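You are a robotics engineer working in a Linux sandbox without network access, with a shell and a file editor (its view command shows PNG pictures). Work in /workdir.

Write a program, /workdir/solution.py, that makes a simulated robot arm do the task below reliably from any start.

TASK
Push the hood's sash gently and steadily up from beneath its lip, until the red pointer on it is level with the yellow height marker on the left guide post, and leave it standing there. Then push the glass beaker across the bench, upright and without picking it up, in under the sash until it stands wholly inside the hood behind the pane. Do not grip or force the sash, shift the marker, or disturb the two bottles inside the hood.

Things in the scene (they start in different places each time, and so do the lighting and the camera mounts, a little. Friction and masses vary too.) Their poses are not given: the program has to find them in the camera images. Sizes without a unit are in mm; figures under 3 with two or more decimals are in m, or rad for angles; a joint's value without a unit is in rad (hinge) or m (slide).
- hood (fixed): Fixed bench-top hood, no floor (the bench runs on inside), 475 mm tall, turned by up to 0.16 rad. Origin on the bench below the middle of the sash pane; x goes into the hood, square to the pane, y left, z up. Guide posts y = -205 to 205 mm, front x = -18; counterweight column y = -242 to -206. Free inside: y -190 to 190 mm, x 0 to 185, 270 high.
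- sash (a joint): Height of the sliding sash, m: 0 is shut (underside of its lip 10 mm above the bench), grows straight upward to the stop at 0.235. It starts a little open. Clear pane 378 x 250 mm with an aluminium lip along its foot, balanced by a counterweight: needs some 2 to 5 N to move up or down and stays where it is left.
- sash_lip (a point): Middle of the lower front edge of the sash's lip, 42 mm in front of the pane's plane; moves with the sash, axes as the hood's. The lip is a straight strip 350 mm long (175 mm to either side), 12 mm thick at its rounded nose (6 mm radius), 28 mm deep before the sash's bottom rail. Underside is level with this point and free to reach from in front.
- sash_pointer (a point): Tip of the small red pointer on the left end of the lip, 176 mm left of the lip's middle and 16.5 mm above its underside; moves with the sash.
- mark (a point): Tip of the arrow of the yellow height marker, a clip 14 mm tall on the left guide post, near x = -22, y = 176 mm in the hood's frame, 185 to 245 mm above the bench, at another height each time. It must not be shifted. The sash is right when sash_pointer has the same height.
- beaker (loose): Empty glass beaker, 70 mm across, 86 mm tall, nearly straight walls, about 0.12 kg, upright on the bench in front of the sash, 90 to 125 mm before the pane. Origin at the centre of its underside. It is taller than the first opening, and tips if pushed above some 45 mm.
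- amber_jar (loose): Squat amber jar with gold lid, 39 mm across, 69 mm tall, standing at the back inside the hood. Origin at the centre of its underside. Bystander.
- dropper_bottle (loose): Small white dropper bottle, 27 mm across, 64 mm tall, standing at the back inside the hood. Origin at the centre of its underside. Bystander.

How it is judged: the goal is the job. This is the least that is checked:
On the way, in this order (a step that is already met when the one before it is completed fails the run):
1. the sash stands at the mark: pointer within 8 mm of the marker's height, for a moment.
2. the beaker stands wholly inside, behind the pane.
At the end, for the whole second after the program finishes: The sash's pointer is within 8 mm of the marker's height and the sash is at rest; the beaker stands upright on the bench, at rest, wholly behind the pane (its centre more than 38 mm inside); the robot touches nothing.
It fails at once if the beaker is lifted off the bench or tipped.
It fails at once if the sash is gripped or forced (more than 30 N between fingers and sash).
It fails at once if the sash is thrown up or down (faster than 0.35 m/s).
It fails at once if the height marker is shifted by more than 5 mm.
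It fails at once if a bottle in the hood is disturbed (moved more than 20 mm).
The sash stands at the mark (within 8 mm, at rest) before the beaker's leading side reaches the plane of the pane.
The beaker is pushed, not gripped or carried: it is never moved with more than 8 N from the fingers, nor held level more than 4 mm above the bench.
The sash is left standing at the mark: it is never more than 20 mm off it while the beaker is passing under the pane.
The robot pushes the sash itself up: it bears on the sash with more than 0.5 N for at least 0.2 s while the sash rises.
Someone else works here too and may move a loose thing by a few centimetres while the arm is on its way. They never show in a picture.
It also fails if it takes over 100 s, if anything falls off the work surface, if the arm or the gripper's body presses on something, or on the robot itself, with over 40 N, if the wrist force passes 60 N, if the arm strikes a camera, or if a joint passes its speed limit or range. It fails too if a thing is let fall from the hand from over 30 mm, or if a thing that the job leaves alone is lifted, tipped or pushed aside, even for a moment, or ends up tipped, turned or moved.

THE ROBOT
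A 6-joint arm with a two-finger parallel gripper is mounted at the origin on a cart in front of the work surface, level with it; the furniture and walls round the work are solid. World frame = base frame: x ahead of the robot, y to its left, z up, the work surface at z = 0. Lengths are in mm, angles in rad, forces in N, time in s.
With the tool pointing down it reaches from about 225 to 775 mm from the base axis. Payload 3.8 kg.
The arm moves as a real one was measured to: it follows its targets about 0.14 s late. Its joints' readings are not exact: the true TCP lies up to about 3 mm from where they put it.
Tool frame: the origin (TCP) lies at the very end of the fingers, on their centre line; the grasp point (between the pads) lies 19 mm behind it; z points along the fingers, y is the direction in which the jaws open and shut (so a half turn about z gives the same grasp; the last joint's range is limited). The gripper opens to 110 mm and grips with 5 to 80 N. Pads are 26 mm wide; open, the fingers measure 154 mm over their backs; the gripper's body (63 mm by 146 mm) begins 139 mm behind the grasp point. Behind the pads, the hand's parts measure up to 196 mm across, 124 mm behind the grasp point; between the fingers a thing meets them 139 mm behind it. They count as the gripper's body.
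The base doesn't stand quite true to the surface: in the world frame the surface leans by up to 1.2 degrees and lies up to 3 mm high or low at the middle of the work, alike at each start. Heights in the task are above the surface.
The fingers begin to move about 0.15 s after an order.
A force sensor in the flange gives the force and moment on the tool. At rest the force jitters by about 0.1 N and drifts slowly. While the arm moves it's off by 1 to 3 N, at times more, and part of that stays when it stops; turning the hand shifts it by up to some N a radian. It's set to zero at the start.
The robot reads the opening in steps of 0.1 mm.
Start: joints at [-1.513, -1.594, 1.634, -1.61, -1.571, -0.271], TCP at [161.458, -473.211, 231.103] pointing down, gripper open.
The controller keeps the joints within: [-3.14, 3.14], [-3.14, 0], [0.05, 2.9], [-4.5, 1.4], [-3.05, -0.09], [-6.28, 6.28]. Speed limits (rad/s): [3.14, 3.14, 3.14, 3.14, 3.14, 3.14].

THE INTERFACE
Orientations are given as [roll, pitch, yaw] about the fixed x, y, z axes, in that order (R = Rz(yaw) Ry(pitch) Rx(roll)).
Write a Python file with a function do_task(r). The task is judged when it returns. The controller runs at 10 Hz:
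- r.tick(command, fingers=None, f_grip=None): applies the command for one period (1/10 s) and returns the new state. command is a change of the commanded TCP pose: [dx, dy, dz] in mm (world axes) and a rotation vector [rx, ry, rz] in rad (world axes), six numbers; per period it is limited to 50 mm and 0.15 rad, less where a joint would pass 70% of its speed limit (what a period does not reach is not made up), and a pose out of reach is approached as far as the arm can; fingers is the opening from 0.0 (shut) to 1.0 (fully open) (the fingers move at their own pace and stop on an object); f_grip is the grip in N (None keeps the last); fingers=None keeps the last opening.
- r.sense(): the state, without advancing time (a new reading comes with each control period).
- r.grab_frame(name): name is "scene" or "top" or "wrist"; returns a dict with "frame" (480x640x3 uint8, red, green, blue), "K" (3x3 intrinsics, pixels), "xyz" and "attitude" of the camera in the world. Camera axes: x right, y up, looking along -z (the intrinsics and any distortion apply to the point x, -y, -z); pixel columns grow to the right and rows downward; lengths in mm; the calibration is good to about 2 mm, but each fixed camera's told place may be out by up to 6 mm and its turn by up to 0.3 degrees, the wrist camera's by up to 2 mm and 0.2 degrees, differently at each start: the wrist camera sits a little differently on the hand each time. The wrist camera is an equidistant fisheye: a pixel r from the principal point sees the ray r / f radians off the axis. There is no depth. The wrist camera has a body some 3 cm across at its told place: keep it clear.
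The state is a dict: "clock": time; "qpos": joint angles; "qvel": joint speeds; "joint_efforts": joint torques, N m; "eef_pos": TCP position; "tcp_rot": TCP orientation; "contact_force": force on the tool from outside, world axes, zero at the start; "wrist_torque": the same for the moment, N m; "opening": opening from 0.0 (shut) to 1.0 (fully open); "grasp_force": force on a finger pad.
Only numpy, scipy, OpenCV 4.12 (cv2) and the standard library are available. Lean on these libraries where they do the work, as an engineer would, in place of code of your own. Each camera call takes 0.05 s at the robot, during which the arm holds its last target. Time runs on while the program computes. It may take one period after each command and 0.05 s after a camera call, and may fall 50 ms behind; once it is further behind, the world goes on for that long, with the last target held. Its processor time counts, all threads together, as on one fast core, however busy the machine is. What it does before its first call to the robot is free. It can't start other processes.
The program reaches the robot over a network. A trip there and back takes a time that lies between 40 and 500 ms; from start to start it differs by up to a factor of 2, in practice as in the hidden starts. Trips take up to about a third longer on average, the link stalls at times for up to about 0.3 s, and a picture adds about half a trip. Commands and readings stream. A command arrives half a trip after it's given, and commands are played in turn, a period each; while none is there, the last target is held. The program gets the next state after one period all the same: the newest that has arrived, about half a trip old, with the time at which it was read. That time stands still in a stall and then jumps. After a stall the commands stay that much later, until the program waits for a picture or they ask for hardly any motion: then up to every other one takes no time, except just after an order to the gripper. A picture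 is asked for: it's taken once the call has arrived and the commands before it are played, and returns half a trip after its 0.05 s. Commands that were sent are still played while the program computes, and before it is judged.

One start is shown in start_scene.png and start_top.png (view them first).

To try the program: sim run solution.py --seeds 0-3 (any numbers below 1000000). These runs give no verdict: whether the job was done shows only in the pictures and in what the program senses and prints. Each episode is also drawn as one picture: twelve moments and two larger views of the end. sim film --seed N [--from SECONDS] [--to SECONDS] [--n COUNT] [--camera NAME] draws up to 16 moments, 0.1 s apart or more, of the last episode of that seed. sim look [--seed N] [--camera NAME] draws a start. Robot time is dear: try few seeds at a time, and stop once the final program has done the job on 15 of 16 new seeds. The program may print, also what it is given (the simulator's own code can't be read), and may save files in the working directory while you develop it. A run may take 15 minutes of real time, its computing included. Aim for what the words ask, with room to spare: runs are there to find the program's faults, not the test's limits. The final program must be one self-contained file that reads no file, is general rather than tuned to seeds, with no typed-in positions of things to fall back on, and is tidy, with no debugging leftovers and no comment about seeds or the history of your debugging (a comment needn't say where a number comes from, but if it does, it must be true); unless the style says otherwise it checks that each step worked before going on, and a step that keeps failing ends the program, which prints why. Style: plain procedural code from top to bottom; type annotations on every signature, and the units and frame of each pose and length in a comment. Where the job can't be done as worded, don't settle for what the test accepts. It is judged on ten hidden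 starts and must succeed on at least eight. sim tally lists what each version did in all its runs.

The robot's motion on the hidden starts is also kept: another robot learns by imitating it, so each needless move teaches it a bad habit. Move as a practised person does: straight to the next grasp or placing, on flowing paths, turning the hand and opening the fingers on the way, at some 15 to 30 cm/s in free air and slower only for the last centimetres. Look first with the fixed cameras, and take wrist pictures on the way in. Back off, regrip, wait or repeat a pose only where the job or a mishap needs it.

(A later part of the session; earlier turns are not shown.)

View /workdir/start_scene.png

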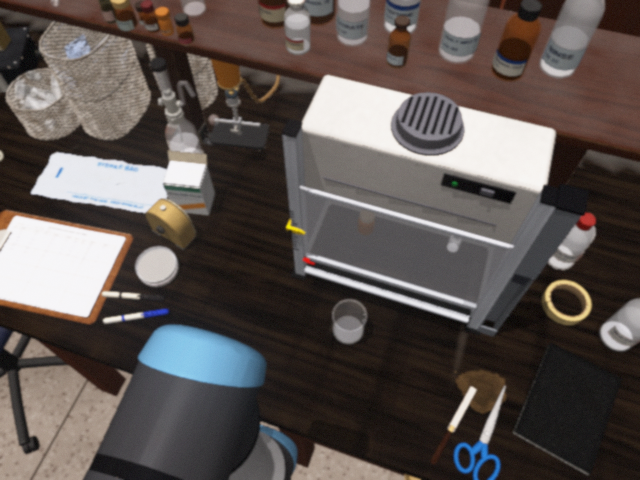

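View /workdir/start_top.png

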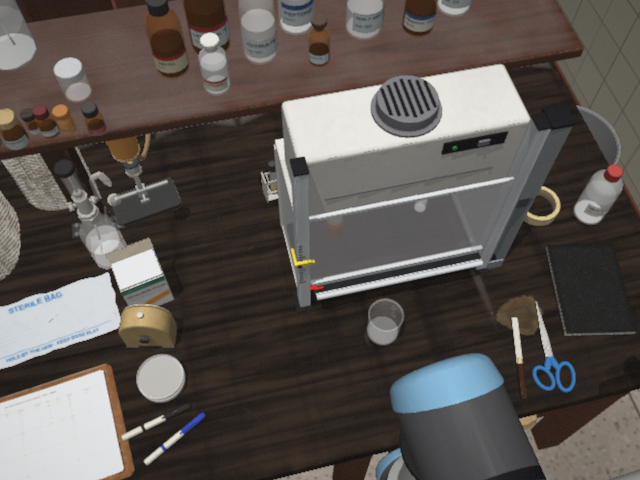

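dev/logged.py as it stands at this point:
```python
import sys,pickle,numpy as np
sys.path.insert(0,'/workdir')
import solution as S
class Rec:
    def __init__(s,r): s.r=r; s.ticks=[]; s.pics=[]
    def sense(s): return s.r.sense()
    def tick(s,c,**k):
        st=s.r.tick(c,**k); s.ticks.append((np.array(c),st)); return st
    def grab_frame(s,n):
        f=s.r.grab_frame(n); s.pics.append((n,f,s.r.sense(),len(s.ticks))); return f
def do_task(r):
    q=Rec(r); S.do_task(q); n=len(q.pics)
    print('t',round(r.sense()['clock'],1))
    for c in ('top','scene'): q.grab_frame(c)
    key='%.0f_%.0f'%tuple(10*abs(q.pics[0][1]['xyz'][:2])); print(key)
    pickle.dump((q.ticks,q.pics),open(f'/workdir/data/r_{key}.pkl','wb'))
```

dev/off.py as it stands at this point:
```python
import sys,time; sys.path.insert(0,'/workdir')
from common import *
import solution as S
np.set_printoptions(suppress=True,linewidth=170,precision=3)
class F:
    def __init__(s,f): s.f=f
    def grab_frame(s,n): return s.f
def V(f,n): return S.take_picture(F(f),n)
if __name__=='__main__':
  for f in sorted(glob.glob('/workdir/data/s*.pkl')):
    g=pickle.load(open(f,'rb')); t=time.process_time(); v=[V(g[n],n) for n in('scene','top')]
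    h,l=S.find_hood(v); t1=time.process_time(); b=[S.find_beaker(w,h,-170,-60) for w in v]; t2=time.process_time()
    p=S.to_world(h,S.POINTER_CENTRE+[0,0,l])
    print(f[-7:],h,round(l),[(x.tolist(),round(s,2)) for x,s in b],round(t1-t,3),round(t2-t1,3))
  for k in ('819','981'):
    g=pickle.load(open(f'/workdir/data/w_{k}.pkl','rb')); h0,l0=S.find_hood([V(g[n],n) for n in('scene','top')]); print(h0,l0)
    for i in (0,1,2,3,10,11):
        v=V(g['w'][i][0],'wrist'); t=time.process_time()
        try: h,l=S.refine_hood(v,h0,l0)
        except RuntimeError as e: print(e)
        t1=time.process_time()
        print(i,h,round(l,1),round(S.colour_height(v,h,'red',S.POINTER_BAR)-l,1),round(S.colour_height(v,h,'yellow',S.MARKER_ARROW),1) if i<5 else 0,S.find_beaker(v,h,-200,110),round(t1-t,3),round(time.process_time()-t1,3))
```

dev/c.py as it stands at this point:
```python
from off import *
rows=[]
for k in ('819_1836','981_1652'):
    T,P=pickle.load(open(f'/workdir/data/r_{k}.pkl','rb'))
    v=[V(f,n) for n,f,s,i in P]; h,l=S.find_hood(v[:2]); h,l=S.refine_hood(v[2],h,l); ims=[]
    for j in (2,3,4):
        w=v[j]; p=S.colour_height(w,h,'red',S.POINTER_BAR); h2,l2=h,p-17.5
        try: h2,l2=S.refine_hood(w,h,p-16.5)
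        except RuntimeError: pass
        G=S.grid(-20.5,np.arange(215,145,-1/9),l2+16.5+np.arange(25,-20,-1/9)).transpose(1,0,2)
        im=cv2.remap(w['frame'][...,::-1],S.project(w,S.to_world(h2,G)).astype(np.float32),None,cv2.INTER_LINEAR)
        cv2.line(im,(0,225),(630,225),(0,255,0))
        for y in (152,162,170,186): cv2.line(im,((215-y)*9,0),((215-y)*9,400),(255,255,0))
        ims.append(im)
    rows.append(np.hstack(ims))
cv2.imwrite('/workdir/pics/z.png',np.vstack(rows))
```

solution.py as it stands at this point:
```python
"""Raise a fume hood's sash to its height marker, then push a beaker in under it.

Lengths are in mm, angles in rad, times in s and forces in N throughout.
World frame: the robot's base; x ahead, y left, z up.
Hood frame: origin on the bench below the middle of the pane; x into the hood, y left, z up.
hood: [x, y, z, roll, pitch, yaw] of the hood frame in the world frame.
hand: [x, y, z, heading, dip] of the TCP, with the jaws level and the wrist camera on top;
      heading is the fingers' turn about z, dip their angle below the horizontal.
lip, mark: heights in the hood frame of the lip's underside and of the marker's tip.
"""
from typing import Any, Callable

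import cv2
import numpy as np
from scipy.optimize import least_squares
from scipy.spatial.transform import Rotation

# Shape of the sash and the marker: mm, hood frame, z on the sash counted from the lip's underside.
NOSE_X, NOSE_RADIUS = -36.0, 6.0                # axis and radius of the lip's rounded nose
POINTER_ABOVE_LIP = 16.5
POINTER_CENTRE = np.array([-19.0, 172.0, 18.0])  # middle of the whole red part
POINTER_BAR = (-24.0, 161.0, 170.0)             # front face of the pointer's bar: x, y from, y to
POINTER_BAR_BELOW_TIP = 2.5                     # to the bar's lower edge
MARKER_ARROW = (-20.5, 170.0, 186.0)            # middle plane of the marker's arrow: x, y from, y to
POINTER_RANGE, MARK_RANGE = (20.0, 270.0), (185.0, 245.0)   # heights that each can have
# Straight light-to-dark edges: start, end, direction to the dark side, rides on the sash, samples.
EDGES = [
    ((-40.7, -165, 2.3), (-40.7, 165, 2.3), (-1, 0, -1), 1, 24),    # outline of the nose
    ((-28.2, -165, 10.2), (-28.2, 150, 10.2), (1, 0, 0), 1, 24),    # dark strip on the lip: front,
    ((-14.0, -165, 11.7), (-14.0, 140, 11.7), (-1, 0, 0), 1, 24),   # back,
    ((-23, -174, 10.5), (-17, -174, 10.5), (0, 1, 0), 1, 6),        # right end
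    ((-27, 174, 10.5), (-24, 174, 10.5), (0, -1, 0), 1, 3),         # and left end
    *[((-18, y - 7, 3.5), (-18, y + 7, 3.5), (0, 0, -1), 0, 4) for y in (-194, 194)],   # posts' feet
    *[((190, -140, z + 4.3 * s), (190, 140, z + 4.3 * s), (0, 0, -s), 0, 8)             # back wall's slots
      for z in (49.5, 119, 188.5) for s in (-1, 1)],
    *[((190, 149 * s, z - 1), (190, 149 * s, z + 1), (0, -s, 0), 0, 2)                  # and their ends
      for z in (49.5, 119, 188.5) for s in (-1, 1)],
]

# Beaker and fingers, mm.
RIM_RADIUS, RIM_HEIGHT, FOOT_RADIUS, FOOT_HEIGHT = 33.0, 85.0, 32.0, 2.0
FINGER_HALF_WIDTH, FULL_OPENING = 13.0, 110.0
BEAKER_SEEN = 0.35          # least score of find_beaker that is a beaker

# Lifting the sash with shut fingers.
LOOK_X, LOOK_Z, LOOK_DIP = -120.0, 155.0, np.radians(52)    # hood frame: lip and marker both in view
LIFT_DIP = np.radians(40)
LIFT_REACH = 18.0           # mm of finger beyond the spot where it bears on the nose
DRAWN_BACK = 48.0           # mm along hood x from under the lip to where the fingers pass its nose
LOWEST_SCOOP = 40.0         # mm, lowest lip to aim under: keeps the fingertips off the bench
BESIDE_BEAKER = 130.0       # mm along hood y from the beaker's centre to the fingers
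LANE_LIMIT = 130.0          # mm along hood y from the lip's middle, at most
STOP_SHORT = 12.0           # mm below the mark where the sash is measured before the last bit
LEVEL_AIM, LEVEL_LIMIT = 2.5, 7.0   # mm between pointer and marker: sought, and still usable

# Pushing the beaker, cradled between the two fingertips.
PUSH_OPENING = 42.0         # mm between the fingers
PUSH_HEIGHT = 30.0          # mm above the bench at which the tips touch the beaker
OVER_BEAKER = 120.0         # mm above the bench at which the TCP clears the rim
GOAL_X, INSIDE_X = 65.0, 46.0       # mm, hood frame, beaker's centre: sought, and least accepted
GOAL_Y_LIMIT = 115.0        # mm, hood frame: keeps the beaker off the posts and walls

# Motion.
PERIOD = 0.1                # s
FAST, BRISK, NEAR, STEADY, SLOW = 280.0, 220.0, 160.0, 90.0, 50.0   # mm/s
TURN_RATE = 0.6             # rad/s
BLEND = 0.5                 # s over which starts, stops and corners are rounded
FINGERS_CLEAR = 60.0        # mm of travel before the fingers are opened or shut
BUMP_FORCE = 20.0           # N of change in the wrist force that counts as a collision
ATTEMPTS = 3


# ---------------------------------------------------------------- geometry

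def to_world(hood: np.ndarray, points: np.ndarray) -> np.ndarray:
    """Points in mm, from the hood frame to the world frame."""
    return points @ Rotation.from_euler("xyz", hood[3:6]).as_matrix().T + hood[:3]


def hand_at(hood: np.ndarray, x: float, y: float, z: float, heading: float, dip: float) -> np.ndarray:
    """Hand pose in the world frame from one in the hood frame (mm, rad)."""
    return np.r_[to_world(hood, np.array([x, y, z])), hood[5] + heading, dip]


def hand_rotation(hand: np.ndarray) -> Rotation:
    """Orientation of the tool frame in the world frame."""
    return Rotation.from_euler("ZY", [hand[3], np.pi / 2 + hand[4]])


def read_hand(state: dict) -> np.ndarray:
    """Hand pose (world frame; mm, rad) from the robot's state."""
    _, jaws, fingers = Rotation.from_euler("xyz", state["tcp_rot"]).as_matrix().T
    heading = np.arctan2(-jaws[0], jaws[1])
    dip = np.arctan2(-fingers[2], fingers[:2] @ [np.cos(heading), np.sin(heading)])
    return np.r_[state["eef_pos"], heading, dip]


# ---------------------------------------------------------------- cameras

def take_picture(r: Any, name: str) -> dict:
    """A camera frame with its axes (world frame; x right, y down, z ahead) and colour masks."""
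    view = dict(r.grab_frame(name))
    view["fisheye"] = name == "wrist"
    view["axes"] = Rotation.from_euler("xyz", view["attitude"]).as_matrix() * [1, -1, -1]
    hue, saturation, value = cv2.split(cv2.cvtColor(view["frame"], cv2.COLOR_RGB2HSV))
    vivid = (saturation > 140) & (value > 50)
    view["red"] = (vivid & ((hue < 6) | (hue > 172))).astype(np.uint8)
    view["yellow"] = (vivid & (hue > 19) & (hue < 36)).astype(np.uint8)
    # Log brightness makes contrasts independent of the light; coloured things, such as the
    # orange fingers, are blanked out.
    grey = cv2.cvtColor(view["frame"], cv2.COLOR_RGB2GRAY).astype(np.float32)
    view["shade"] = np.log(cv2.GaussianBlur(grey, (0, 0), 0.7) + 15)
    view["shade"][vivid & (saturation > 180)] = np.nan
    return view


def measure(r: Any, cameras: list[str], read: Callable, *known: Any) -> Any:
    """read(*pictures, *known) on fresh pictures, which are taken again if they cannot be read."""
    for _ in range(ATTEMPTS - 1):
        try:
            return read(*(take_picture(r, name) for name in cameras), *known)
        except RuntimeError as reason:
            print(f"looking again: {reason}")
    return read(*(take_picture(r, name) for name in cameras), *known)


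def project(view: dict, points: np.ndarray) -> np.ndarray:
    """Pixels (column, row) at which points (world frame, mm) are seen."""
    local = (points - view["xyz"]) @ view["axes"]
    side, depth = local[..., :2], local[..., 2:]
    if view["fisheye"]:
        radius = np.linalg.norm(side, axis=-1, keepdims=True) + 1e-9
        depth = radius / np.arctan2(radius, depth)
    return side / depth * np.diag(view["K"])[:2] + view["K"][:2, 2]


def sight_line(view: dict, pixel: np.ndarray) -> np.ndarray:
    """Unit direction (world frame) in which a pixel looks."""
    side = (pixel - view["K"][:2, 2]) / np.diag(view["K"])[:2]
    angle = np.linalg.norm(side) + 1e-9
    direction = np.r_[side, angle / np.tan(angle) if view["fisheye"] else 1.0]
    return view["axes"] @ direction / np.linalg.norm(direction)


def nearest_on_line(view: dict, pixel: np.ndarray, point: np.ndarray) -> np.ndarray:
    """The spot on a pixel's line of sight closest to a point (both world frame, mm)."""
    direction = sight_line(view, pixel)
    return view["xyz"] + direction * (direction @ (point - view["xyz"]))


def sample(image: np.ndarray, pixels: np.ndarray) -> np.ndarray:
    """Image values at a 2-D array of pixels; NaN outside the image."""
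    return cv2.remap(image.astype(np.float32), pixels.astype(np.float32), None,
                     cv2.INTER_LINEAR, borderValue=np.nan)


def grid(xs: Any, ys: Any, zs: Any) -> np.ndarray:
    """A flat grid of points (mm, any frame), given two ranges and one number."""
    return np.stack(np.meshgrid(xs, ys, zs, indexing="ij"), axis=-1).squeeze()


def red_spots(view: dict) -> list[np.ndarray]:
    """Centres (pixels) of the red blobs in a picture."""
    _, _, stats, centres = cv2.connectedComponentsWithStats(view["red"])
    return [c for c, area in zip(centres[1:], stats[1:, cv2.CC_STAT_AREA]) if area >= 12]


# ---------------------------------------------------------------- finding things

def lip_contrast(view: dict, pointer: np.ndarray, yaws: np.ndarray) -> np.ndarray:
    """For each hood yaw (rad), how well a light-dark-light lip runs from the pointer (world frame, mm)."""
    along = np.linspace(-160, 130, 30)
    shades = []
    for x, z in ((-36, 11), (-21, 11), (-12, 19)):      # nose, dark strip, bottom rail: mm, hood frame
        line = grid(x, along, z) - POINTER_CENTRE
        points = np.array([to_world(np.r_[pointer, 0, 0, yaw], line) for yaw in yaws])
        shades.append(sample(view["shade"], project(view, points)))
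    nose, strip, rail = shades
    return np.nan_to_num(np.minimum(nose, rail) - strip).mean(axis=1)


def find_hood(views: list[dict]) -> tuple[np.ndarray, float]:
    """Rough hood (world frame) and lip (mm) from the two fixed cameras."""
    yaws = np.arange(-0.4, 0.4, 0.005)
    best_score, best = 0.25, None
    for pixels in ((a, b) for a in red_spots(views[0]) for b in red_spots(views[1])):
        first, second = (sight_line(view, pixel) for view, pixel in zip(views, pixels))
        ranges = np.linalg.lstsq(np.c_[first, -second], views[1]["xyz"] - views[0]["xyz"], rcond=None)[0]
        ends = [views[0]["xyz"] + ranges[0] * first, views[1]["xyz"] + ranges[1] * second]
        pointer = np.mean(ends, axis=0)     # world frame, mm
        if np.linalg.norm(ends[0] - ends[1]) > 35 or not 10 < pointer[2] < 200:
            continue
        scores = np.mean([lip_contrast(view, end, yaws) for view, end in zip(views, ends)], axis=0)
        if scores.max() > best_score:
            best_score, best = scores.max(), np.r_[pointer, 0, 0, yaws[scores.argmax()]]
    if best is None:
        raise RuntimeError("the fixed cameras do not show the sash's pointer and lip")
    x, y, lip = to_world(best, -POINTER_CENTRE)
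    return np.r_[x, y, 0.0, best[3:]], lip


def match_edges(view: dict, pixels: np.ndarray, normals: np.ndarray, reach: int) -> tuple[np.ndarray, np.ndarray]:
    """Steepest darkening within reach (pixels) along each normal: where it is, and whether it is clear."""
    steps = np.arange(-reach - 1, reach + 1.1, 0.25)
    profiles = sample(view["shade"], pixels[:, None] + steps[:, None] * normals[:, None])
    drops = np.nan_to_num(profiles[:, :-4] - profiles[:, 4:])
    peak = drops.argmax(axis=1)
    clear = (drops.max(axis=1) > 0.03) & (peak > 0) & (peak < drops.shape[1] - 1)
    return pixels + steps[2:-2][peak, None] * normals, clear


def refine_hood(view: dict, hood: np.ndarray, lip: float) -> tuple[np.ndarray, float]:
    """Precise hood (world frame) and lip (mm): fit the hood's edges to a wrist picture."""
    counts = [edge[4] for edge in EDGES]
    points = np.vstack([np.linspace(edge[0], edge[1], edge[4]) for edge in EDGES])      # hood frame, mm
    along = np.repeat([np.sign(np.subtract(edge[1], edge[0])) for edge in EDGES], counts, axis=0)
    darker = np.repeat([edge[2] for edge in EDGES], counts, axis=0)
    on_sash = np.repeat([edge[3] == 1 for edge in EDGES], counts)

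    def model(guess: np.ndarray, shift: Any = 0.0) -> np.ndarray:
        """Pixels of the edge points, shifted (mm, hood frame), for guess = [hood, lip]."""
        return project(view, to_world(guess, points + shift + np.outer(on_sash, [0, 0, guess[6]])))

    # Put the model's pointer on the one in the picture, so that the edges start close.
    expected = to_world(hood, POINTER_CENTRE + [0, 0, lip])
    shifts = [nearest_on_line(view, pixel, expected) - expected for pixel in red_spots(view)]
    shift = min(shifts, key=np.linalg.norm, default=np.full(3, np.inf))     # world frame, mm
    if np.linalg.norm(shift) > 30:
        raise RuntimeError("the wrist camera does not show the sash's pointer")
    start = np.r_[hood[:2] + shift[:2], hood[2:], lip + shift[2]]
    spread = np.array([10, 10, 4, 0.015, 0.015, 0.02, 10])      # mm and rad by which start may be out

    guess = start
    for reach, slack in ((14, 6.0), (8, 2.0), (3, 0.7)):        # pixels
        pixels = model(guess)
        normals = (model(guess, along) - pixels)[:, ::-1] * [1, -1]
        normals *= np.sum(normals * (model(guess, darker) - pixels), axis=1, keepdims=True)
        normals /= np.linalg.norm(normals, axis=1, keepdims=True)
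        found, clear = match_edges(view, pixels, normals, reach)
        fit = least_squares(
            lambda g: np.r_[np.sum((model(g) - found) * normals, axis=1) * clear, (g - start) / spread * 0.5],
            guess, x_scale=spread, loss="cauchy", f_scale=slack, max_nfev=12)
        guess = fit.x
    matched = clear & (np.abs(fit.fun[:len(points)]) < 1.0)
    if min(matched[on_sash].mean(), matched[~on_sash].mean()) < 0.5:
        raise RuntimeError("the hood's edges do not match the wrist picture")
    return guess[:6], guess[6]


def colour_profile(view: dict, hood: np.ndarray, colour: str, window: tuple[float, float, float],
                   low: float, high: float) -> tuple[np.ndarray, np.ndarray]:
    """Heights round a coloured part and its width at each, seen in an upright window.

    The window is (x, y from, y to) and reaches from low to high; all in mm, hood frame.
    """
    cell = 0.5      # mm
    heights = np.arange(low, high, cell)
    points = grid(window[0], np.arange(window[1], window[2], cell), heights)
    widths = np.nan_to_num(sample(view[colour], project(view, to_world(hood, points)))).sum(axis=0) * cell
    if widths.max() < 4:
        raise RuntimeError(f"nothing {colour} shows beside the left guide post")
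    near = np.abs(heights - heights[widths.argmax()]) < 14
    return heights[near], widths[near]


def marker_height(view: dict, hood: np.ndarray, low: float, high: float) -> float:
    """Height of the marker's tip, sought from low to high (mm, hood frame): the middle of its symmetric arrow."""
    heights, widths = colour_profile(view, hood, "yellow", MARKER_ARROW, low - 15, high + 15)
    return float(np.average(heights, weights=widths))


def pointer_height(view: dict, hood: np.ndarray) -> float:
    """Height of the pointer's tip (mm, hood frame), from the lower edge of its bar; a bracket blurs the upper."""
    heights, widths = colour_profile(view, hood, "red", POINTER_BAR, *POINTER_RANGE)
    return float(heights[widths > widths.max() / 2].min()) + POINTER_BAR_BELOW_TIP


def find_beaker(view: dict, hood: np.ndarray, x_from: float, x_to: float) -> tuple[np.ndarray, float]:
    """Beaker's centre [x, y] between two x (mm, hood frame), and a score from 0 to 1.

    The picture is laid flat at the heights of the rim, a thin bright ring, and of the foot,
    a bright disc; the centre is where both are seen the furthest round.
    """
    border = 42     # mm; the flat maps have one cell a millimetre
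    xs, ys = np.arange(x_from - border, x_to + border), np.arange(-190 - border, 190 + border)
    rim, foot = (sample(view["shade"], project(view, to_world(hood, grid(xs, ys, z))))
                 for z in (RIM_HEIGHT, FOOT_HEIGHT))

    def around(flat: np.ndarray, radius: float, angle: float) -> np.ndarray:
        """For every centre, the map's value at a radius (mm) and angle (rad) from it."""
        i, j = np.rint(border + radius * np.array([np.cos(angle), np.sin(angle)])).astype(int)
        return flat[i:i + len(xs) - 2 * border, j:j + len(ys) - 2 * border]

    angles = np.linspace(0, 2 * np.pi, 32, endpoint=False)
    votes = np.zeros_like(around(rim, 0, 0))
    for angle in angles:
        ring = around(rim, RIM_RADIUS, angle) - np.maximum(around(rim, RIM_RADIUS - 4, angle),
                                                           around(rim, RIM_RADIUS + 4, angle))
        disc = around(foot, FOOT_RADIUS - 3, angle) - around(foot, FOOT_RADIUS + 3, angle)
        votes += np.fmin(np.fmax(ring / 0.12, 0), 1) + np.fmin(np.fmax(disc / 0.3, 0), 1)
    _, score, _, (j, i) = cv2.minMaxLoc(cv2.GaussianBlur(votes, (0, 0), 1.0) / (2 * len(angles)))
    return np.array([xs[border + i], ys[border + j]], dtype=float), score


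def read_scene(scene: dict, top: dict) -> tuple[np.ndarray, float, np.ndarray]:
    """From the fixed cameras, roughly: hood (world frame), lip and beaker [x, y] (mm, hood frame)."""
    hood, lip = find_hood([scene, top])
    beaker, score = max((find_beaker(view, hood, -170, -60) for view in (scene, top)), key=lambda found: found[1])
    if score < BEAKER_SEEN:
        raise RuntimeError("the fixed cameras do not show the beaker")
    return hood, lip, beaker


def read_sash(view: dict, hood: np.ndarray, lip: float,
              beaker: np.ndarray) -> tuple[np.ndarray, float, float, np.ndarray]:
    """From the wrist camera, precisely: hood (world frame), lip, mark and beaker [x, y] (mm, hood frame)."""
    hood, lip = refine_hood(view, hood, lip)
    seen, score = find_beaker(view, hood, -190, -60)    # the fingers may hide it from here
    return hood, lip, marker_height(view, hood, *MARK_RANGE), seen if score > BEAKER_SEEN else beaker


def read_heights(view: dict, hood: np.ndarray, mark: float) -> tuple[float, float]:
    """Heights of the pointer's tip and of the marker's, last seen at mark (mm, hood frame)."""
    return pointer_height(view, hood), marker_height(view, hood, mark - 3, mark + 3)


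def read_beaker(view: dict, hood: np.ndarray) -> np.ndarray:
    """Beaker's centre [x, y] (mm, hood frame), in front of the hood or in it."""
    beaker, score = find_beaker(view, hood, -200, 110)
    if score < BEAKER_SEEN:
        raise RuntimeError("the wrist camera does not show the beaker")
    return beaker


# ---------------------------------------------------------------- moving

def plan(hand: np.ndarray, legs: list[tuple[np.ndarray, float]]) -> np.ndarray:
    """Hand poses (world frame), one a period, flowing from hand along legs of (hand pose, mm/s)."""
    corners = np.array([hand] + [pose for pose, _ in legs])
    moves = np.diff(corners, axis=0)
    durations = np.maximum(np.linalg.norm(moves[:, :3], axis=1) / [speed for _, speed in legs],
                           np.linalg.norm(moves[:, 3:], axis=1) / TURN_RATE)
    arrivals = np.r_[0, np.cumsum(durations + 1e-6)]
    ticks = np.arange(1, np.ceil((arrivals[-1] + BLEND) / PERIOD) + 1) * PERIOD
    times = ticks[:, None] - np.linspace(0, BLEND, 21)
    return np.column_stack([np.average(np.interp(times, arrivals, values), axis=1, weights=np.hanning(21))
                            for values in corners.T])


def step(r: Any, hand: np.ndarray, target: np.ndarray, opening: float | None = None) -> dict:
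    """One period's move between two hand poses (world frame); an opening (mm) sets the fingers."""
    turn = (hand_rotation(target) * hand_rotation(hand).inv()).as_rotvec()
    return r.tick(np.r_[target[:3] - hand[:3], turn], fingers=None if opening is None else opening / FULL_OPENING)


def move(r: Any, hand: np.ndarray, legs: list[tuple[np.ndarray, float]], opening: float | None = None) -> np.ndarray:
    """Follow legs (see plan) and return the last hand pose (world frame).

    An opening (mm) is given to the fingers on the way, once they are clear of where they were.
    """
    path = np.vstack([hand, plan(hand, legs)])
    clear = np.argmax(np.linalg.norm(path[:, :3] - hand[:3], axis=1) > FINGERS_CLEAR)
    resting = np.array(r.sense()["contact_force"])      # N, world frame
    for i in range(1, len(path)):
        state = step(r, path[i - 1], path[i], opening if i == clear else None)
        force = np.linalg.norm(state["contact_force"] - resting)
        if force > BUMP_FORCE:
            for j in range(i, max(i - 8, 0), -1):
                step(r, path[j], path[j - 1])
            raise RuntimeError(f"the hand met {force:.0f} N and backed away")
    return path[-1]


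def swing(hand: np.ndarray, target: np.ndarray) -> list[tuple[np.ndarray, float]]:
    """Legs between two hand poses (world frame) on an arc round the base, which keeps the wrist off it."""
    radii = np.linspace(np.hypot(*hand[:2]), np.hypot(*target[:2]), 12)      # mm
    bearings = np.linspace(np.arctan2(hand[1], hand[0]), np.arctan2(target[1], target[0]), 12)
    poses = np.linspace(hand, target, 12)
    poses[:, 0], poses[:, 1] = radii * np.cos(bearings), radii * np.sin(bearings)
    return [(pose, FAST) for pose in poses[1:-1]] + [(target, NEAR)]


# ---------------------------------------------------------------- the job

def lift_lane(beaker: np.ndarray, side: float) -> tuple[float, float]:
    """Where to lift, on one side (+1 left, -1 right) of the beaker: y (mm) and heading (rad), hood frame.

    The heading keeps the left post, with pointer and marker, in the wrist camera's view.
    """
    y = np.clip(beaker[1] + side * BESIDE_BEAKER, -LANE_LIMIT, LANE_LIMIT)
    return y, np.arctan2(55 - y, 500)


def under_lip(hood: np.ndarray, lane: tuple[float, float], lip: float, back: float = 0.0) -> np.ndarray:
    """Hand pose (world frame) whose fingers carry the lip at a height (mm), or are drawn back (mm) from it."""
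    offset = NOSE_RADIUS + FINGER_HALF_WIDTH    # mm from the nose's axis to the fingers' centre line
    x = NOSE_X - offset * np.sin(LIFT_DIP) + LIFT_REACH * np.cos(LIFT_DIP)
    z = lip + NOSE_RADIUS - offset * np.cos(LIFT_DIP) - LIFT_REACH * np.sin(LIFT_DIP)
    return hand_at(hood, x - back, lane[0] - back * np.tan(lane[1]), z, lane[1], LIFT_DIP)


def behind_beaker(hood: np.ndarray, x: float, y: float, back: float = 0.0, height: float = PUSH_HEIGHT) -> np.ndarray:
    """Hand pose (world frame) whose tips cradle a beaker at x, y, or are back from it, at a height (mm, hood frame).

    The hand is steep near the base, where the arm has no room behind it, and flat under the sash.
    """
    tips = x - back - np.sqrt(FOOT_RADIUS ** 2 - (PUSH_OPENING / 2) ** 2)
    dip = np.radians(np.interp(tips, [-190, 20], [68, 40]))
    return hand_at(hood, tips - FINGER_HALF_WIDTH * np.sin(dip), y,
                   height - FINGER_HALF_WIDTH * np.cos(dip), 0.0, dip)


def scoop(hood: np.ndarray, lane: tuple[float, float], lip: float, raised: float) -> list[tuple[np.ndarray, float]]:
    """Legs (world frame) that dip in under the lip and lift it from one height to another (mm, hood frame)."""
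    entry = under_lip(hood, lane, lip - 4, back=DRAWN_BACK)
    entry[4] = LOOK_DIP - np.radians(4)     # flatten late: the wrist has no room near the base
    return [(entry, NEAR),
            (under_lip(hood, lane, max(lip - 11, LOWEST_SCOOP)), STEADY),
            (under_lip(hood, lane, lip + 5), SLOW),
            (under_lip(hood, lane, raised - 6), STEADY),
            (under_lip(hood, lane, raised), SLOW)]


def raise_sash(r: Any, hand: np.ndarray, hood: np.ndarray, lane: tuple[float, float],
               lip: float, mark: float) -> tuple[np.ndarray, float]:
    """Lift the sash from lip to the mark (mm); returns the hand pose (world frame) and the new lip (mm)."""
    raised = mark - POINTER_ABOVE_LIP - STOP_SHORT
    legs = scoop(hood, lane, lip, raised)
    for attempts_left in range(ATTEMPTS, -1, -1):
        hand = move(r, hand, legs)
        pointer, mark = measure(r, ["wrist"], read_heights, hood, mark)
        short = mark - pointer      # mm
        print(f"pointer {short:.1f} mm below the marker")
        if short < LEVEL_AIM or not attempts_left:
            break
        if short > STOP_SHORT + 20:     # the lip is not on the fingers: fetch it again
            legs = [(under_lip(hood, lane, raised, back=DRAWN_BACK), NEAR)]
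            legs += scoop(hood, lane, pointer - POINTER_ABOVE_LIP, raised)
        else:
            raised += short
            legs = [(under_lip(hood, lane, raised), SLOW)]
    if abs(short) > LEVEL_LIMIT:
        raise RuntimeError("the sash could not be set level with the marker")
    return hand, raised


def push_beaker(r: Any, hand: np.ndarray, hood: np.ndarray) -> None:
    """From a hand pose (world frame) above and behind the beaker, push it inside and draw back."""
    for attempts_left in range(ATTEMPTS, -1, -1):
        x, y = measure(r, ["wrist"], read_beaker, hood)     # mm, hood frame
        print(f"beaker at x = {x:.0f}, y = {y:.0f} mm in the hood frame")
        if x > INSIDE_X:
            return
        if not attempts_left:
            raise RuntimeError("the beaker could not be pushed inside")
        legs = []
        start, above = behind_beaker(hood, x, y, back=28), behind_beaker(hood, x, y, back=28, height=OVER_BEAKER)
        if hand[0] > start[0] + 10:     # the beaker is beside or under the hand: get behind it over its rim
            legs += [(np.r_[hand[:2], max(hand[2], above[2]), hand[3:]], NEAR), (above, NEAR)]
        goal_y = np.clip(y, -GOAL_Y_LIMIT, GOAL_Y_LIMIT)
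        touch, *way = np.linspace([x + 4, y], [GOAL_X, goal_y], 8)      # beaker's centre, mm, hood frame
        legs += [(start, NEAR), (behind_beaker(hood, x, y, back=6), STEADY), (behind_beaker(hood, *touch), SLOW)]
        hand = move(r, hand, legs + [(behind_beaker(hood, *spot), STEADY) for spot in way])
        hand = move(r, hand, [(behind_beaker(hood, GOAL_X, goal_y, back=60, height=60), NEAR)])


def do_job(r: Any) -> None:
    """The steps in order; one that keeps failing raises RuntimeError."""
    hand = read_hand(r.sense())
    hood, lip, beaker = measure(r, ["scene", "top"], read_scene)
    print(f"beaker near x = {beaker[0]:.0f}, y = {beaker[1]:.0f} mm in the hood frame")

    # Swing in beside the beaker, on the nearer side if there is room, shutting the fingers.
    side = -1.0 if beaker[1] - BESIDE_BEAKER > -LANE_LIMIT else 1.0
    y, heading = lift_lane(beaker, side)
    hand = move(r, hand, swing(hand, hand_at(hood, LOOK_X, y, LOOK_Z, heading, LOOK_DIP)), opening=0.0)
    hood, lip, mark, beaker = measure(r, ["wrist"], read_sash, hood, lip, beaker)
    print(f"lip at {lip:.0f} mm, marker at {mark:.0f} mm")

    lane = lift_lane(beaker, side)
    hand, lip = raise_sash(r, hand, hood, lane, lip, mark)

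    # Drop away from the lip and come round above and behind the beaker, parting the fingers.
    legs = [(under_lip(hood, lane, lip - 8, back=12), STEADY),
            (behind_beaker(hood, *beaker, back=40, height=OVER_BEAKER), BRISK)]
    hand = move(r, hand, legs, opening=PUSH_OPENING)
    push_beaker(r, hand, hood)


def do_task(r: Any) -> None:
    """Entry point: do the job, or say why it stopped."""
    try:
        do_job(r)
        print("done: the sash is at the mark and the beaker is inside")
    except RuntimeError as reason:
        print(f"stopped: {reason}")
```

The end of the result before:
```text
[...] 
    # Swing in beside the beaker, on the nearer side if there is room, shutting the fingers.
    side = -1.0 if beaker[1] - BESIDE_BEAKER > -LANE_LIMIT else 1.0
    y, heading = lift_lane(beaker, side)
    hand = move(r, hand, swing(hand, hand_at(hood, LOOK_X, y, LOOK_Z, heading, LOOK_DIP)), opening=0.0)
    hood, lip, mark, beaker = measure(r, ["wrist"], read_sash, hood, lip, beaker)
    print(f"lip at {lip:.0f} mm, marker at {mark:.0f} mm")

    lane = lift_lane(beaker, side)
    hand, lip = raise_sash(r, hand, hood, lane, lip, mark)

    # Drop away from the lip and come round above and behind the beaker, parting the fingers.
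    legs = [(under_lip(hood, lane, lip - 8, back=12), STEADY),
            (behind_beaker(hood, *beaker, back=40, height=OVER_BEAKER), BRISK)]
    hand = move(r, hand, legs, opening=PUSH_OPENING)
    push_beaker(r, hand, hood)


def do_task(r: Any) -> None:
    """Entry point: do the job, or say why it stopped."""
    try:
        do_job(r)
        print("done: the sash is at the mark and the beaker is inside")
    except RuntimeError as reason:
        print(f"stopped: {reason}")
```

```bash
cd /workdir; python3 - <<'E'
s=open('solution.py').read()
def rep(a,b):
    global s
    assert s.count(a)==1,(s.count(a),a); s=s.replace(a,b)
rep('''    resting = np.array(r.sense()["contact_force"])      # N, world frame
''','''    forces = [r.sense()["contact_force"]] * BUMP_PERIODS    # N, world frame
''')
rep('''        force = np.linalg.norm(state["contact_force"] - resting)
''','''        force = np.linalg.norm(np.subtract(state["contact_force"], forces[-BUMP_PERIODS]))
        forces.append(state["contact_force"])
''')
rep('BUMP_FORCE = 20.0           # N of change in the wrist force that counts as a collision\n',
    'BUMP_FORCE = 18.0           # N of change in the wrist force that counts as a collision,\nBUMP_PERIODS = 5            # if it comes within this many periods: the reading itself drifts\n')
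rep('POINTER_CENTRE = np.array([-19.0, 172.0, 18.0])  # middle','POINTER_CENTRE = np.array([-19, 172, 18])       # middle')
rep('''LOOK_X, LOOK_Z, LOOK_DIP = -120.0, 155.0, np.radians(52)    # hood frame: lip and marker both in view
LIFT_DIP = np.radians(40)
''','''LOOK_X, LOOK_Z = -120.0, 155.0      # mm, hood frame: from here the wrist camera sees lip and marker
LOOK_DIP, LIFT_DIP = np.radians(52), np.radians(40)     # rad below the horizontal
''')
rep('# mm above the bench at which the TCP clears the rim','# mm above the bench at which the tips clear the rim')
rep('''    along = np.linspace(-160, 130, 30)
''','''    along = np.linspace(-160, 130, 30)      # mm, hood y
''')
rep('''    yaws = np.arange(-0.4, 0.4, 0.005)
''','''    yaws = np.arange(-0.4, 0.4, 0.005)      # rad, world frame
''')
rep('''    tips = x - back - np.sqrt(FOOT_RADIUS ** 2 - (PUSH_OPENING / 2) ** 2)
''','''    tips = x - back - np.sqrt(FOOT_RADIUS ** 2 - (PUSH_OPENING / 2) ** 2)   # mm, hood x
''')
rep('''    raised = mark - POINTER_ABOVE_LIP - STOP_SHORT
''','''    raised = mark - POINTER_ABOVE_LIP - STOP_SHORT      # mm, hood frame: the lip's height on the fingers
''')
open('solution.py','w').write(s)
import glob,pickle,numpy as np
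for f in glob.glob('data/old/r_*')+glob.glob('data/r_*'):
    T,P=pickle.load(open(f,'rb')); F=np.array([s['contact_force'] for c,s in T]); print(np.linalg.norm(F[5:]-F[:-5],axis=1).max().round(1),end=' ')
E
echo; md5sum solution.py; sim run solution.py --seeds 100-107
```

```text
6.7 6.1 6.1 4.8 5.0 5.5 6.5 4.2 
ba32d78e644510b4a263e5edc3eff2b2  solution.py
seed 100: ran (16.07 s)
  peaks (forces smoothed over 0.04 s; joint_speed as a share of its limit): {'wrist_N': 4.66, 'joint_speed': 0.33}
  printed:
    beaker near x = -93, y = 83 mm in the hood frame
    lip at 76 mm, marker at 220 mm
    pointer 13.7 mm below the marker
    pointer 1.2 mm below the marker
    beaker at x = -98, y = 82 mm in the hood frame
    beaker at x = 62, y = 81 mm in the hood frame
    done: the sash is at the mark and the beaker is inside
seed 101: ran (17.25 s)
  peaks (forces smoothed over 0.04 s; joint_speed as a share of its limit): {'wrist_N': 4.07, 'joint_speed': 0.31}
  printed:
    beaker near x = -94, y = -27 mm in the hood frame
    lip at 57 mm, marker at 239 mm
    pointer 14.0 mm below the marker
    pointer 0.1 mm below the marker
    beaker at x = -96, y = -27 mm in the hood frame
    beaker at x = 60, y = -28 mm in the hood frame
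    done: the sash is at the mark and the beaker is inside
seed 102: ran (16.92 s, 0.06 s of it while the program computed)
  peaks (forces smoothed over 0.04 s; joint_speed as a share of its limit): {'wrist_N': 5.45, 'joint_speed': 0.31}
  printed:
    beaker near x = -94, y = 12 mm in the hood frame
    lip at 67 mm, marker at 211 mm
    pointer 9.3 mm below the marker
    pointer 1.0 mm below the marker
    beaker at x = -94, y = 13 mm in the hood frame
    beaker at x = 64, y = 13 mm in the hood frame
    done: the sash is at the mark and the beaker is inside
seed 103: ran (6.12 s)
  peaks (forces smoothed over 0.04 s; joint_speed as a share of its limit): {'wrist_N': 0.83, 'joint_speed': 0.13}
  printed:
    beaker near x = -140, y = 41 mm in the hood frame
    looking again: the wrist camera does not show the sash's pointer
    looking again: the wrist camera does not show the sash's pointer
    stopped: the wrist camera does not show the sash's pointer
seed 104: ran (17.02 s, 0.05 s of it while the program computed)
  peaks (forces smoothed over 0.04 s; joint_speed as a share of its limit): {'wrist_N': 3.71, 'joint_speed': 0.25}
  printed:
    beaker near x = -111, y = -17 mm in the hood frame
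    lip at 60 mm, marker at 229 mm
    pointer 12.8 mm below the marker
    pointer -0.1 mm below the marker
    beaker at x = -101, y = -17 mm in the hood frame
    beaker at x = 59, y = -18 mm in the hood frame
    done: the sash is at the mark and the beaker is inside
seed 105: ran (16.24 s, 0.06 s of it while the program computed)
  peaks (forces smoothed over 0.04 s; joint_speed as a share of its limit): {'wrist_N': 6.36, 'joint_speed': 0.31}
  printed:
    beaker near x = -100, y = 10 mm in the hood frame
    lip at 59 mm, marker at 196 mm
    pointer 8.9 mm below the marker
    pointer 2.1 mm below the marker
    beaker at x = -95, y = 9 mm in the hood frame
    beaker at x = 61, y = 6 mm in the hood frame
    done: the sash is at the mark and the beaker is inside
seed 106: ran (15.99 s)
  peaks (forces smoothed over 0.04 s; joint_speed as a share of its limit): {'wrist_N': 6.27, 'joint_speed': 0.4}
  printed:
    beaker near x = -114, y = -59 mm in the hood frame
    lip at 75 mm, marker at 190 mm
    pointer 9.3 mm below the marker
    pointer 0.5 mm below the marker
    beaker at x = -116, y = -61 mm in the hood frame
    beaker at x = 65, y = -61 mm in the hood frame
    done: the sash is at the mark and the beaker is inside
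seed 107: ran (16.87 s, 0.06 s of it while the program computed)
  peaks (forces smoothed over 0.04 s; joint_speed as a share of its limit): {'wrist_N': 4.55, 'joint_speed': 0.3}
  printed:
    beaker near x = -112, y = 99 mm in the hood frame
    lip at 62 mm, marker at 188 mm
    pointer 12.8 mm below the marker
    pointer 0.3 mm below the marker
    beaker at x = -110, y = 98 mm in the hood frame
    beaker at x = 69, y = 98 mm in the hood frame
    done: the sash is at the mark and the beaker is inside
seed 100 drawn, picture: /workdir/pics/film_32_100.png
seed 101 drawn, picture: /workdir/pics/film_32_101.png
seed 102 drawn, picture: /workdir/pics/film_32_102.png
seed 103 drawn, picture: /workdir/pics/film_32_103.png
seed 104 drawn, picture: /workdir/pics/film_32_104.png
seed 105 drawn, picture: /workdir/pics/film_32_105.png
seed 106 drawn, picture: /workdir/pics/film_32_106.png
seed 107 drawn, picture: /workdir/pics/film_32_107.png
8 run
```

```bash
cd /workdir; mv data/r_* data/old; sim run dev/logged.py --seeds 103; cd dev; python3 - <<'E'
from off import *
T,P=pickle.load(open(glob.glob('/workdir/data/r_*')[0],'rb')); v=[V(fr,n) for n,fr,s,i in P]
h,l,b=S.read_scene(*v[:2]); print(h,l,b,[S.find_beaker(w,h,-170,-60) for w in v[:3]])
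for w in v[:3]: print(S.red_spots(w), S.project(w,S.to_world(h,S.POINTER_CENTRE+[0,0,l])))
cv2.imwrite('/workdir/pics/z.png',np.hstack([w['frame'][...,::-1] for w in v[:3]]))
E
```

View /workdir/pics/z.png

```text
seed 103: ran (6.72 s, 0.07 s of it while the program computed)
  peaks (forces smoothed over 0.04 s; joint_speed as a share of its limit): {'wrist_N': 0.83, 'joint_speed': 0.13}
  printed:
    beaker near x = -140, y = 41 mm in the hood frame
    looking again: the wrist camera does not show the sash's pointer
    looking again: the wrist camera does not show the sash's pointer
    stopped: the wrist camera does not show the sash's pointer
    t 4.8
    690_1636
seed 103 drawn, picture: /workdir/pics/film_33_103.png
1 run
[618.711 -54.909   0.      0.      0.      0.125] 20.631263509514383 [-140.   41.] [(array([-144.,   24.]), 0.7752603888511658), (array([-140.,   41.]), 0.8119849562644958), (array([-142.,   24.]), 0.6542487740516663)]
[array([311.413,   2.367]), array([138.537,   8.61 ]), array([264.675,  12.434]), array([180.182,  44.091]), array([573.368, 233.387]), array([277.87, 271.87]), array([634.029, 320.614])] [278.007 271.496]
[array([247.461,   4.394]), array([201.882,  42.521]), array([165.232,  73.061]), array([611.25 , 176.823]), array([304.81 , 313.052])] [304.902 313.472]
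[array([116.763, 170.169])] [141.689 178.049]
```

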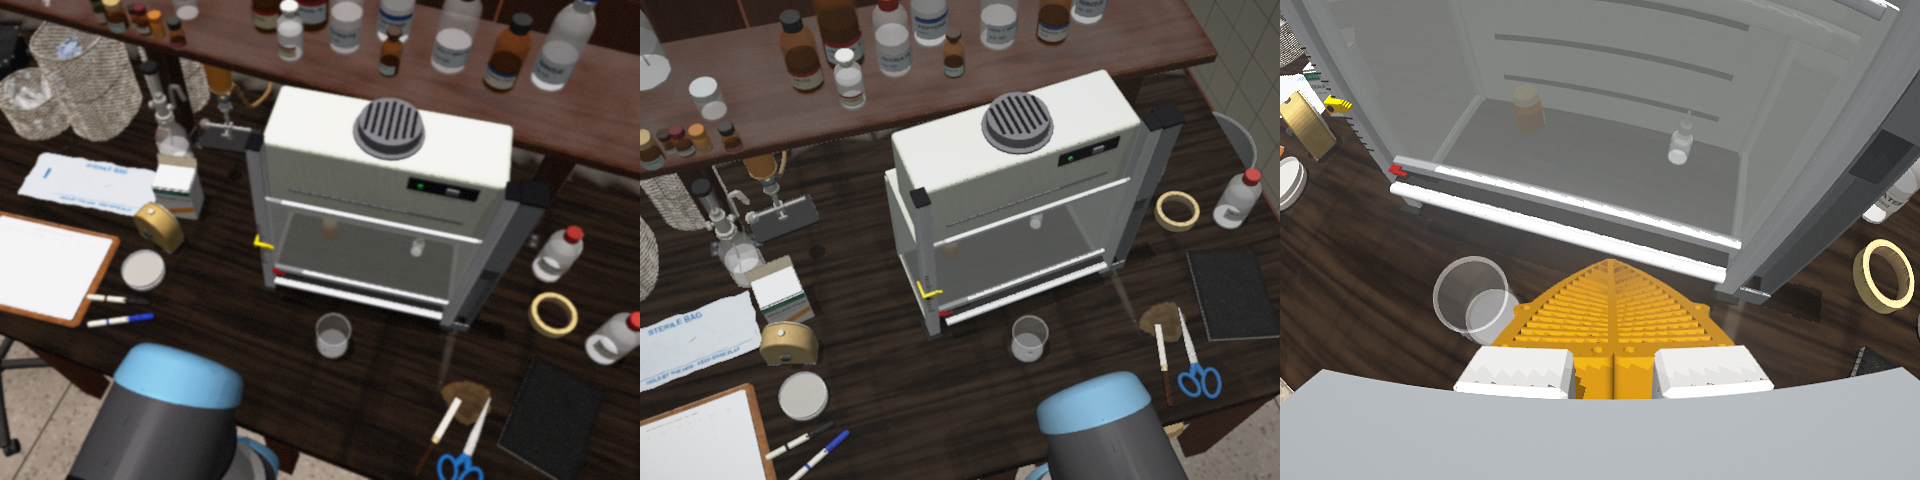

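```bash
cd /workdir; python3 - <<'E'
s=open('solution.py').read()
def rep(a,b):
    global s
    assert s.count(a)==1,(s.count(a),a); s=s.replace(a,b)
def between(a,b,new):
    global s
    i=s.index(a); j=s.index(b,i); s=s[:i]+new+s[j:]
between('    hood, lip = find_hood([scene, top])','def read_sash','''    views = [scene, top]
    hood, lip = find_hood(views)
    sightings = [find_beaker(view, hood, -190, -50) for view in views]
    spots = [to_world(hood, np.r_[spot, 0]) for spot, score in sightings if score > BEAKER_SEEN]    # world frame, mm
    if not spots:
        raise RuntimeError("the fixed cameras do not show the beaker")
    beaker = np.mean(spots, axis=0)
    if len(spots) == 2:
        # The beaker stands on the bench, so where the cameras disagree about it their told places
        # are out. Shifting them to agree takes most of that error out of the pointer's height.
        hood, lip = find_hood([{**view, "xyz": view["xyz"] + beaker - spot} for view, spot in zip(views, spots)])
    return hood, lip, to_hood(hood, beaker)[:2]


''')
rep('''def hand_at(''','''def to_hood(hood: np.ndarray, points: np.ndarray) -> np.ndarray:
    """Points in mm, from the world frame to the hood frame."""
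    return (points - hood[:3]) @ Rotation.from_euler("xyz", hood[3:6]).as_matrix()


def hand_at(''')
rep('> 35 or not 10 < pointer[2] < 200','> 50 or not -30 < pointer[2] < 200')
rep('np.linalg.norm(shift) > 30','np.linalg.norm(shift) > 70')
open('solution.py','w').write(s)
E
mv data/r_* data/old; cd dev; cat > c.py <<'E'
from off import *
rng=np.random.default_rng(0); E=[];Z=[]; fails=0; N=0
for f in sorted(glob.glob('/workdir/data/old/r_*.pkl')):
    T,P=pickle.load(open(f,'rb')); v=[V(fr,n) for n,fr,s,i in P[:3]]
    ha,la=S.find_hood(v[:2]); h0,l0,b0=S.read_scene(*v[:2]); h,l,m,b=S.read_sash(v[2],h0,l0,b0)
    print(f[-12:],'before',(ha-h)[:2].round(),round(la-l),'after',(h0-h)[:2].round(),round(l0-l),(b0-b).round(),'lip',round(l),round(m),end=' basin ')
    for d in (-50,-40,-30,30,40,50):
        try: h1,l1=S.refine_hood(v[2],np.r_[h[:2]+[-.5*d,0],0,0,0,h[5]+.01],l+d); print(round(np.abs(np.r_[h1[:3]-h[:3],l1-l]).max(),1),end=' ')
        except RuntimeError: print('X',end=' ')
    print()
    # further told-pose errors on top of the real ones
    for t in range(20):
        w=[]
        for n,fr,s,i in P[:2]:
            g=dict(fr); g['xyz']=fr['xyz']+rng.uniform(-6,6,3); g['attitude']=fr['attitude']+rng.uniform(-.005,.005,3); w.append(V(g,n))
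        N+=1
        try: a=S.read_scene(*w); Z.append(np.r_[(a[0]-h)[:2],a[1]-l]); h1,l1=S.refine_hood(v[2],*a[:2]); E.append(np.r_[h1[:3]-h[:3],l1-l])
        except RuntimeError as e: fails+=1; print(e)
print(N,fails,'coarse',np.abs(Z).max(0),np.std(Z,0),'fine',np.abs(E).max(0))
E
python3 c.py
```

```text
670_1645.pkl before [ 4. -1.] 4 after [ 6. -0.] 1 [-2. -0.] lip 74 207 basin 1.9 1.7 1.1 0.2 0.3 X 
679_1768.pkl before [3. 4.] 1 after [4. 4.] 0 [-2.  1.] lip 57 237 basin 0.2 0.8 0.2 0.1 1.5 1.3 
690_1636.pkl before [26. 10.] -52 after [2. 5.] 1 [-2.  4.] lip 72 189 basin 24.9 0.5 0.2 0.1 49.7 49.6 
772_1840.pkl before [-2.  4.] 16 after [5. 5.] 2 [-2. -0.] lip 65 226 basin 1.4 0.2 0.1 0.1 0.1 49.7 
784_1514.pkl before [-1.  4.] 12 after [4. 5.] 2 [-0.  2.] lip 69 238 basin 1.4 0.5 0.4 0.1 0.5 0.7 
868_1724.pkl before [ 0. -2.] 10 after [ 6. -1.] -1 [-5.  0.] lip 52 209 basin 0.2 0.5 0.2 0.1 0.1 0.1 
888_1559.pkl before [-2.  2.] 7 after [-3.  2.] 8 [0. 0.] lip 50 206 basin 0.4 0.1 0.4 0.4 0.3 X 
933_1618.pkl before [-7.  2.] 4 after [-9.  1.] 10 [2. 1.] lip 66 206 basin 5.0 5.1 0.6 0.1 0.1 X 
996_1562.pkl before [3. 2.] 12 after [7. 3.] 4 [-2. -2.] lip 75 219 basin 1.8 0.4 0.3 0.0 0.1 48.7 
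180 0 coarse [20.713 12.432 16.828] [7.237 4.212 4.944] fine [0.225 0.135 0.431 0.434]
```

```bash
cd /workdir; python3 - <<'E'
s=open('solution.py').read()
def rep(a,b):
    global s
    assert s.count(a)==1,(s.count(a),a); s=s.replace(a,b)
rep('''    if min(matched[on_sash].mean(), matched[~on_sash].mean()) < 0.5:
''','''    on_bench = abs(guess[2]) < 15       # mm, world frame
    if not on_bench or min(matched[on_sash].mean(), matched[~on_sash].mean()) < 0.5:
''')
rep('LEVEL_AIM, LEVEL_LIMIT = 2.5, 7.0','LEVEL_AIM, LEVEL_LIMIT = 3.0, 7.0')
open('solution.py','w').write(s)
E
(cd dev; python3 c.py | cut -c60-); md5sum solution.py; sim run solution.py --seeds 200-207
```

```text
 lip 74 207 basin 1.9 1.7 1.1 0.2 0.3 X 
 57 237 basin 0.2 0.8 0.2 0.1 1.5 1.3 
 lip 72 189 basin 24.9 0.5 0.2 0.1 49.7 49.6 
lip 65 226 basin 1.4 0.2 0.1 0.1 0.1 49.7 
lip 69 238 basin 1.4 0.5 0.4 0.1 0.5 0.7 
.] lip 52 209 basin 0.2 0.5 0.2 0.1 0.1 0.1 
ip 50 206 basin 0.4 0.1 0.4 0.4 0.3 X 
lip 66 206 basin 5.0 5.1 0.6 0.1 0.1 X 
p 75 219 basin 1.8 0.4 0.3 0.0 0.1 48.7 
e [0.225 0.135 0.431 0.434]
e01a30150c333efbeb068b8b3505b237  solution.py
seed 200: ran (16.69 s, 0.13 s of it while the program computed)
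  peaks (forces smoothed over 0.04 s; joint_speed as a share of its limit): {'wrist_N': 4.45, 'joint_speed': 0.29}
  printed:
    beaker near x = -109, y = -26 mm in the hood frame
    lip at 65 mm, marker at 216 mm
    pointer 13.3 mm below the marker
    pointer 0.5 mm below the marker
    beaker at x = -109, y = -24 mm in the hood frame
    beaker at x = 61, y = -24 mm in the hood frame
    done: the sash is at the mark and the beaker is inside
seed 201: ran (17.46 s, 0.15 s of it while the program computed)
  peaks (forces smoothed over 0.04 s; joint_speed as a share of its limit): {'wrist_N': 7.59, 'joint_speed': 0.25}
  printed:
    beaker near x = -121, y = 9 mm in the hood frame
    lip at 67 mm, marker at 213 mm
    pointer 10.3 mm below the marker
    pointer 1.8 mm below the marker
    beaker at x = -121, y = 9 mm in the hood frame
    beaker at x = 62, y = 8 mm in the hood frame
    done: the sash is at the mark and the beaker is inside
seed 202: ran (16.74 s, 0.14 s of it while the program computed)
  peaks (forces smoothed over 0.04 s; joint_speed as a share of its limit): {'wrist_N': 5.47, 'joint_speed': 0.27}
  printed:
    beaker near x = -109, y = 68 mm in the hood frame
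    lip at 57 mm, marker at 210 mm
    pointer 13.8 mm below the marker
    pointer 1.0 mm below the marker
    beaker at x = -106, y = 67 mm in the hood frame
    beaker at x = 62, y = 67 mm in the hood frame
    done: the sash is at the mark and the beaker is inside
seed 203: ran (17.12 s, 0.07 s of it while the program computed)
  peaks (forces smoothed over 0.04 s; joint_speed as a share of its limit): {'wrist_N': 4.89, 'joint_speed': 0.28}
  printed:
    beaker near x = -105, y = -11 mm in the hood frame
    lip at 58 mm, marker at 235 mm
    pointer 13.7 mm below the marker
    pointer -0.2 mm below the marker
    beaker at x = -106, y = -13 mm in the hood frame
    beaker at x = 63, y = -14 mm in the hood frame
    done: the sash is at the mark and the beaker is inside
seed 204: ran (17.5 s, 0.12 s of it while the program computed)
  peaks (forces smoothed over 0.04 s; joint_speed as a share of its limit): {'wrist_N': 4.28, 'joint_speed': 0.34}
  printed:
    beaker near x = -124, y = -45 mm in the hood frame
    lip at 49 mm, marker at 195 mm
    pointer 13.9 mm below the marker
    pointer 0.3 mm below the marker
    beaker at x = -125, y = -45 mm in the hood frame
    beaker at x = 62, y = -46 mm in the hood frame
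    done: the sash is at the mark and the beaker is inside
seed 205: ran (16.11 s, 0.07 s of it while the program computed)
  peaks (forces smoothed over 0.04 s; joint_speed as a share of its limit): {'wrist_N': 6.8, 'joint_speed': 0.39}
  printed:
    beaker near x = -111, y = -79 mm in the hood frame
    lip at 60 mm, marker at 191 mm
    pointer 11.7 mm below the marker
    pointer 0.5 mm below the marker
    beaker at x = -111, y = -81 mm in the hood frame
    beaker at x = 62, y = -81 mm in the hood frame
    done: the sash is at the mark and the beaker is inside
seed 206: ran (16.1 s, 0.09 s of it while the program computed)
  peaks (forces smoothed over 0.04 s; joint_speed as a share of its limit): {'wrist_N': 3.85, 'joint_speed': 0.29}
  printed:
    beaker near x = -95, y = 73 mm in the hood frame
    lip at 74 mm, marker at 191 mm
    pointer 10.9 mm below the marker
    pointer 0.6 mm below the marker
    beaker at x = -95, y = 72 mm in the hood frame
    beaker at x = 65, y = 71 mm in the hood frame
    done: the sash is at the mark and the beaker is inside
seed 207: ran (16.45 s, 0.13 s of it while the program computed)
  peaks (forces smoothed over 0.04 s; joint_speed as a share of its limit): {'wrist_N': 4.81, 'joint_speed': 0.36}
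  printed:
    beaker near x = -97, y = -43 mm in the hood frame
    lip at 71 mm, marker at 212 mm
    pointer 11.6 mm below the marker
    pointer 0.3 mm below the marker
    beaker at x = -97, y = -42 mm in the hood frame
    beaker at x = 63, y = -42 mm in the hood frame
    done: the sash is at the mark and the beaker is inside
seed 200 drawn, picture: /workdir/pics/film_41_200.png
seed 201 drawn, picture: /workdir/pics/film_41_201.png
seed 202 drawn, picture: /workdir/pics/film_41_202.png
seed 203 drawn, picture: /workdir/pics/film_41_203.png
seed 204 drawn, picture: /workdir/pics/film_41_204.png
seed 205 drawn, picture: /workdir/pics/film_41_205.png
seed 206 drawn, picture: /workdir/pics/film_41_206.png
seed 207 drawn, picture: /workdir/pics/film_41_207.png
8 run
```

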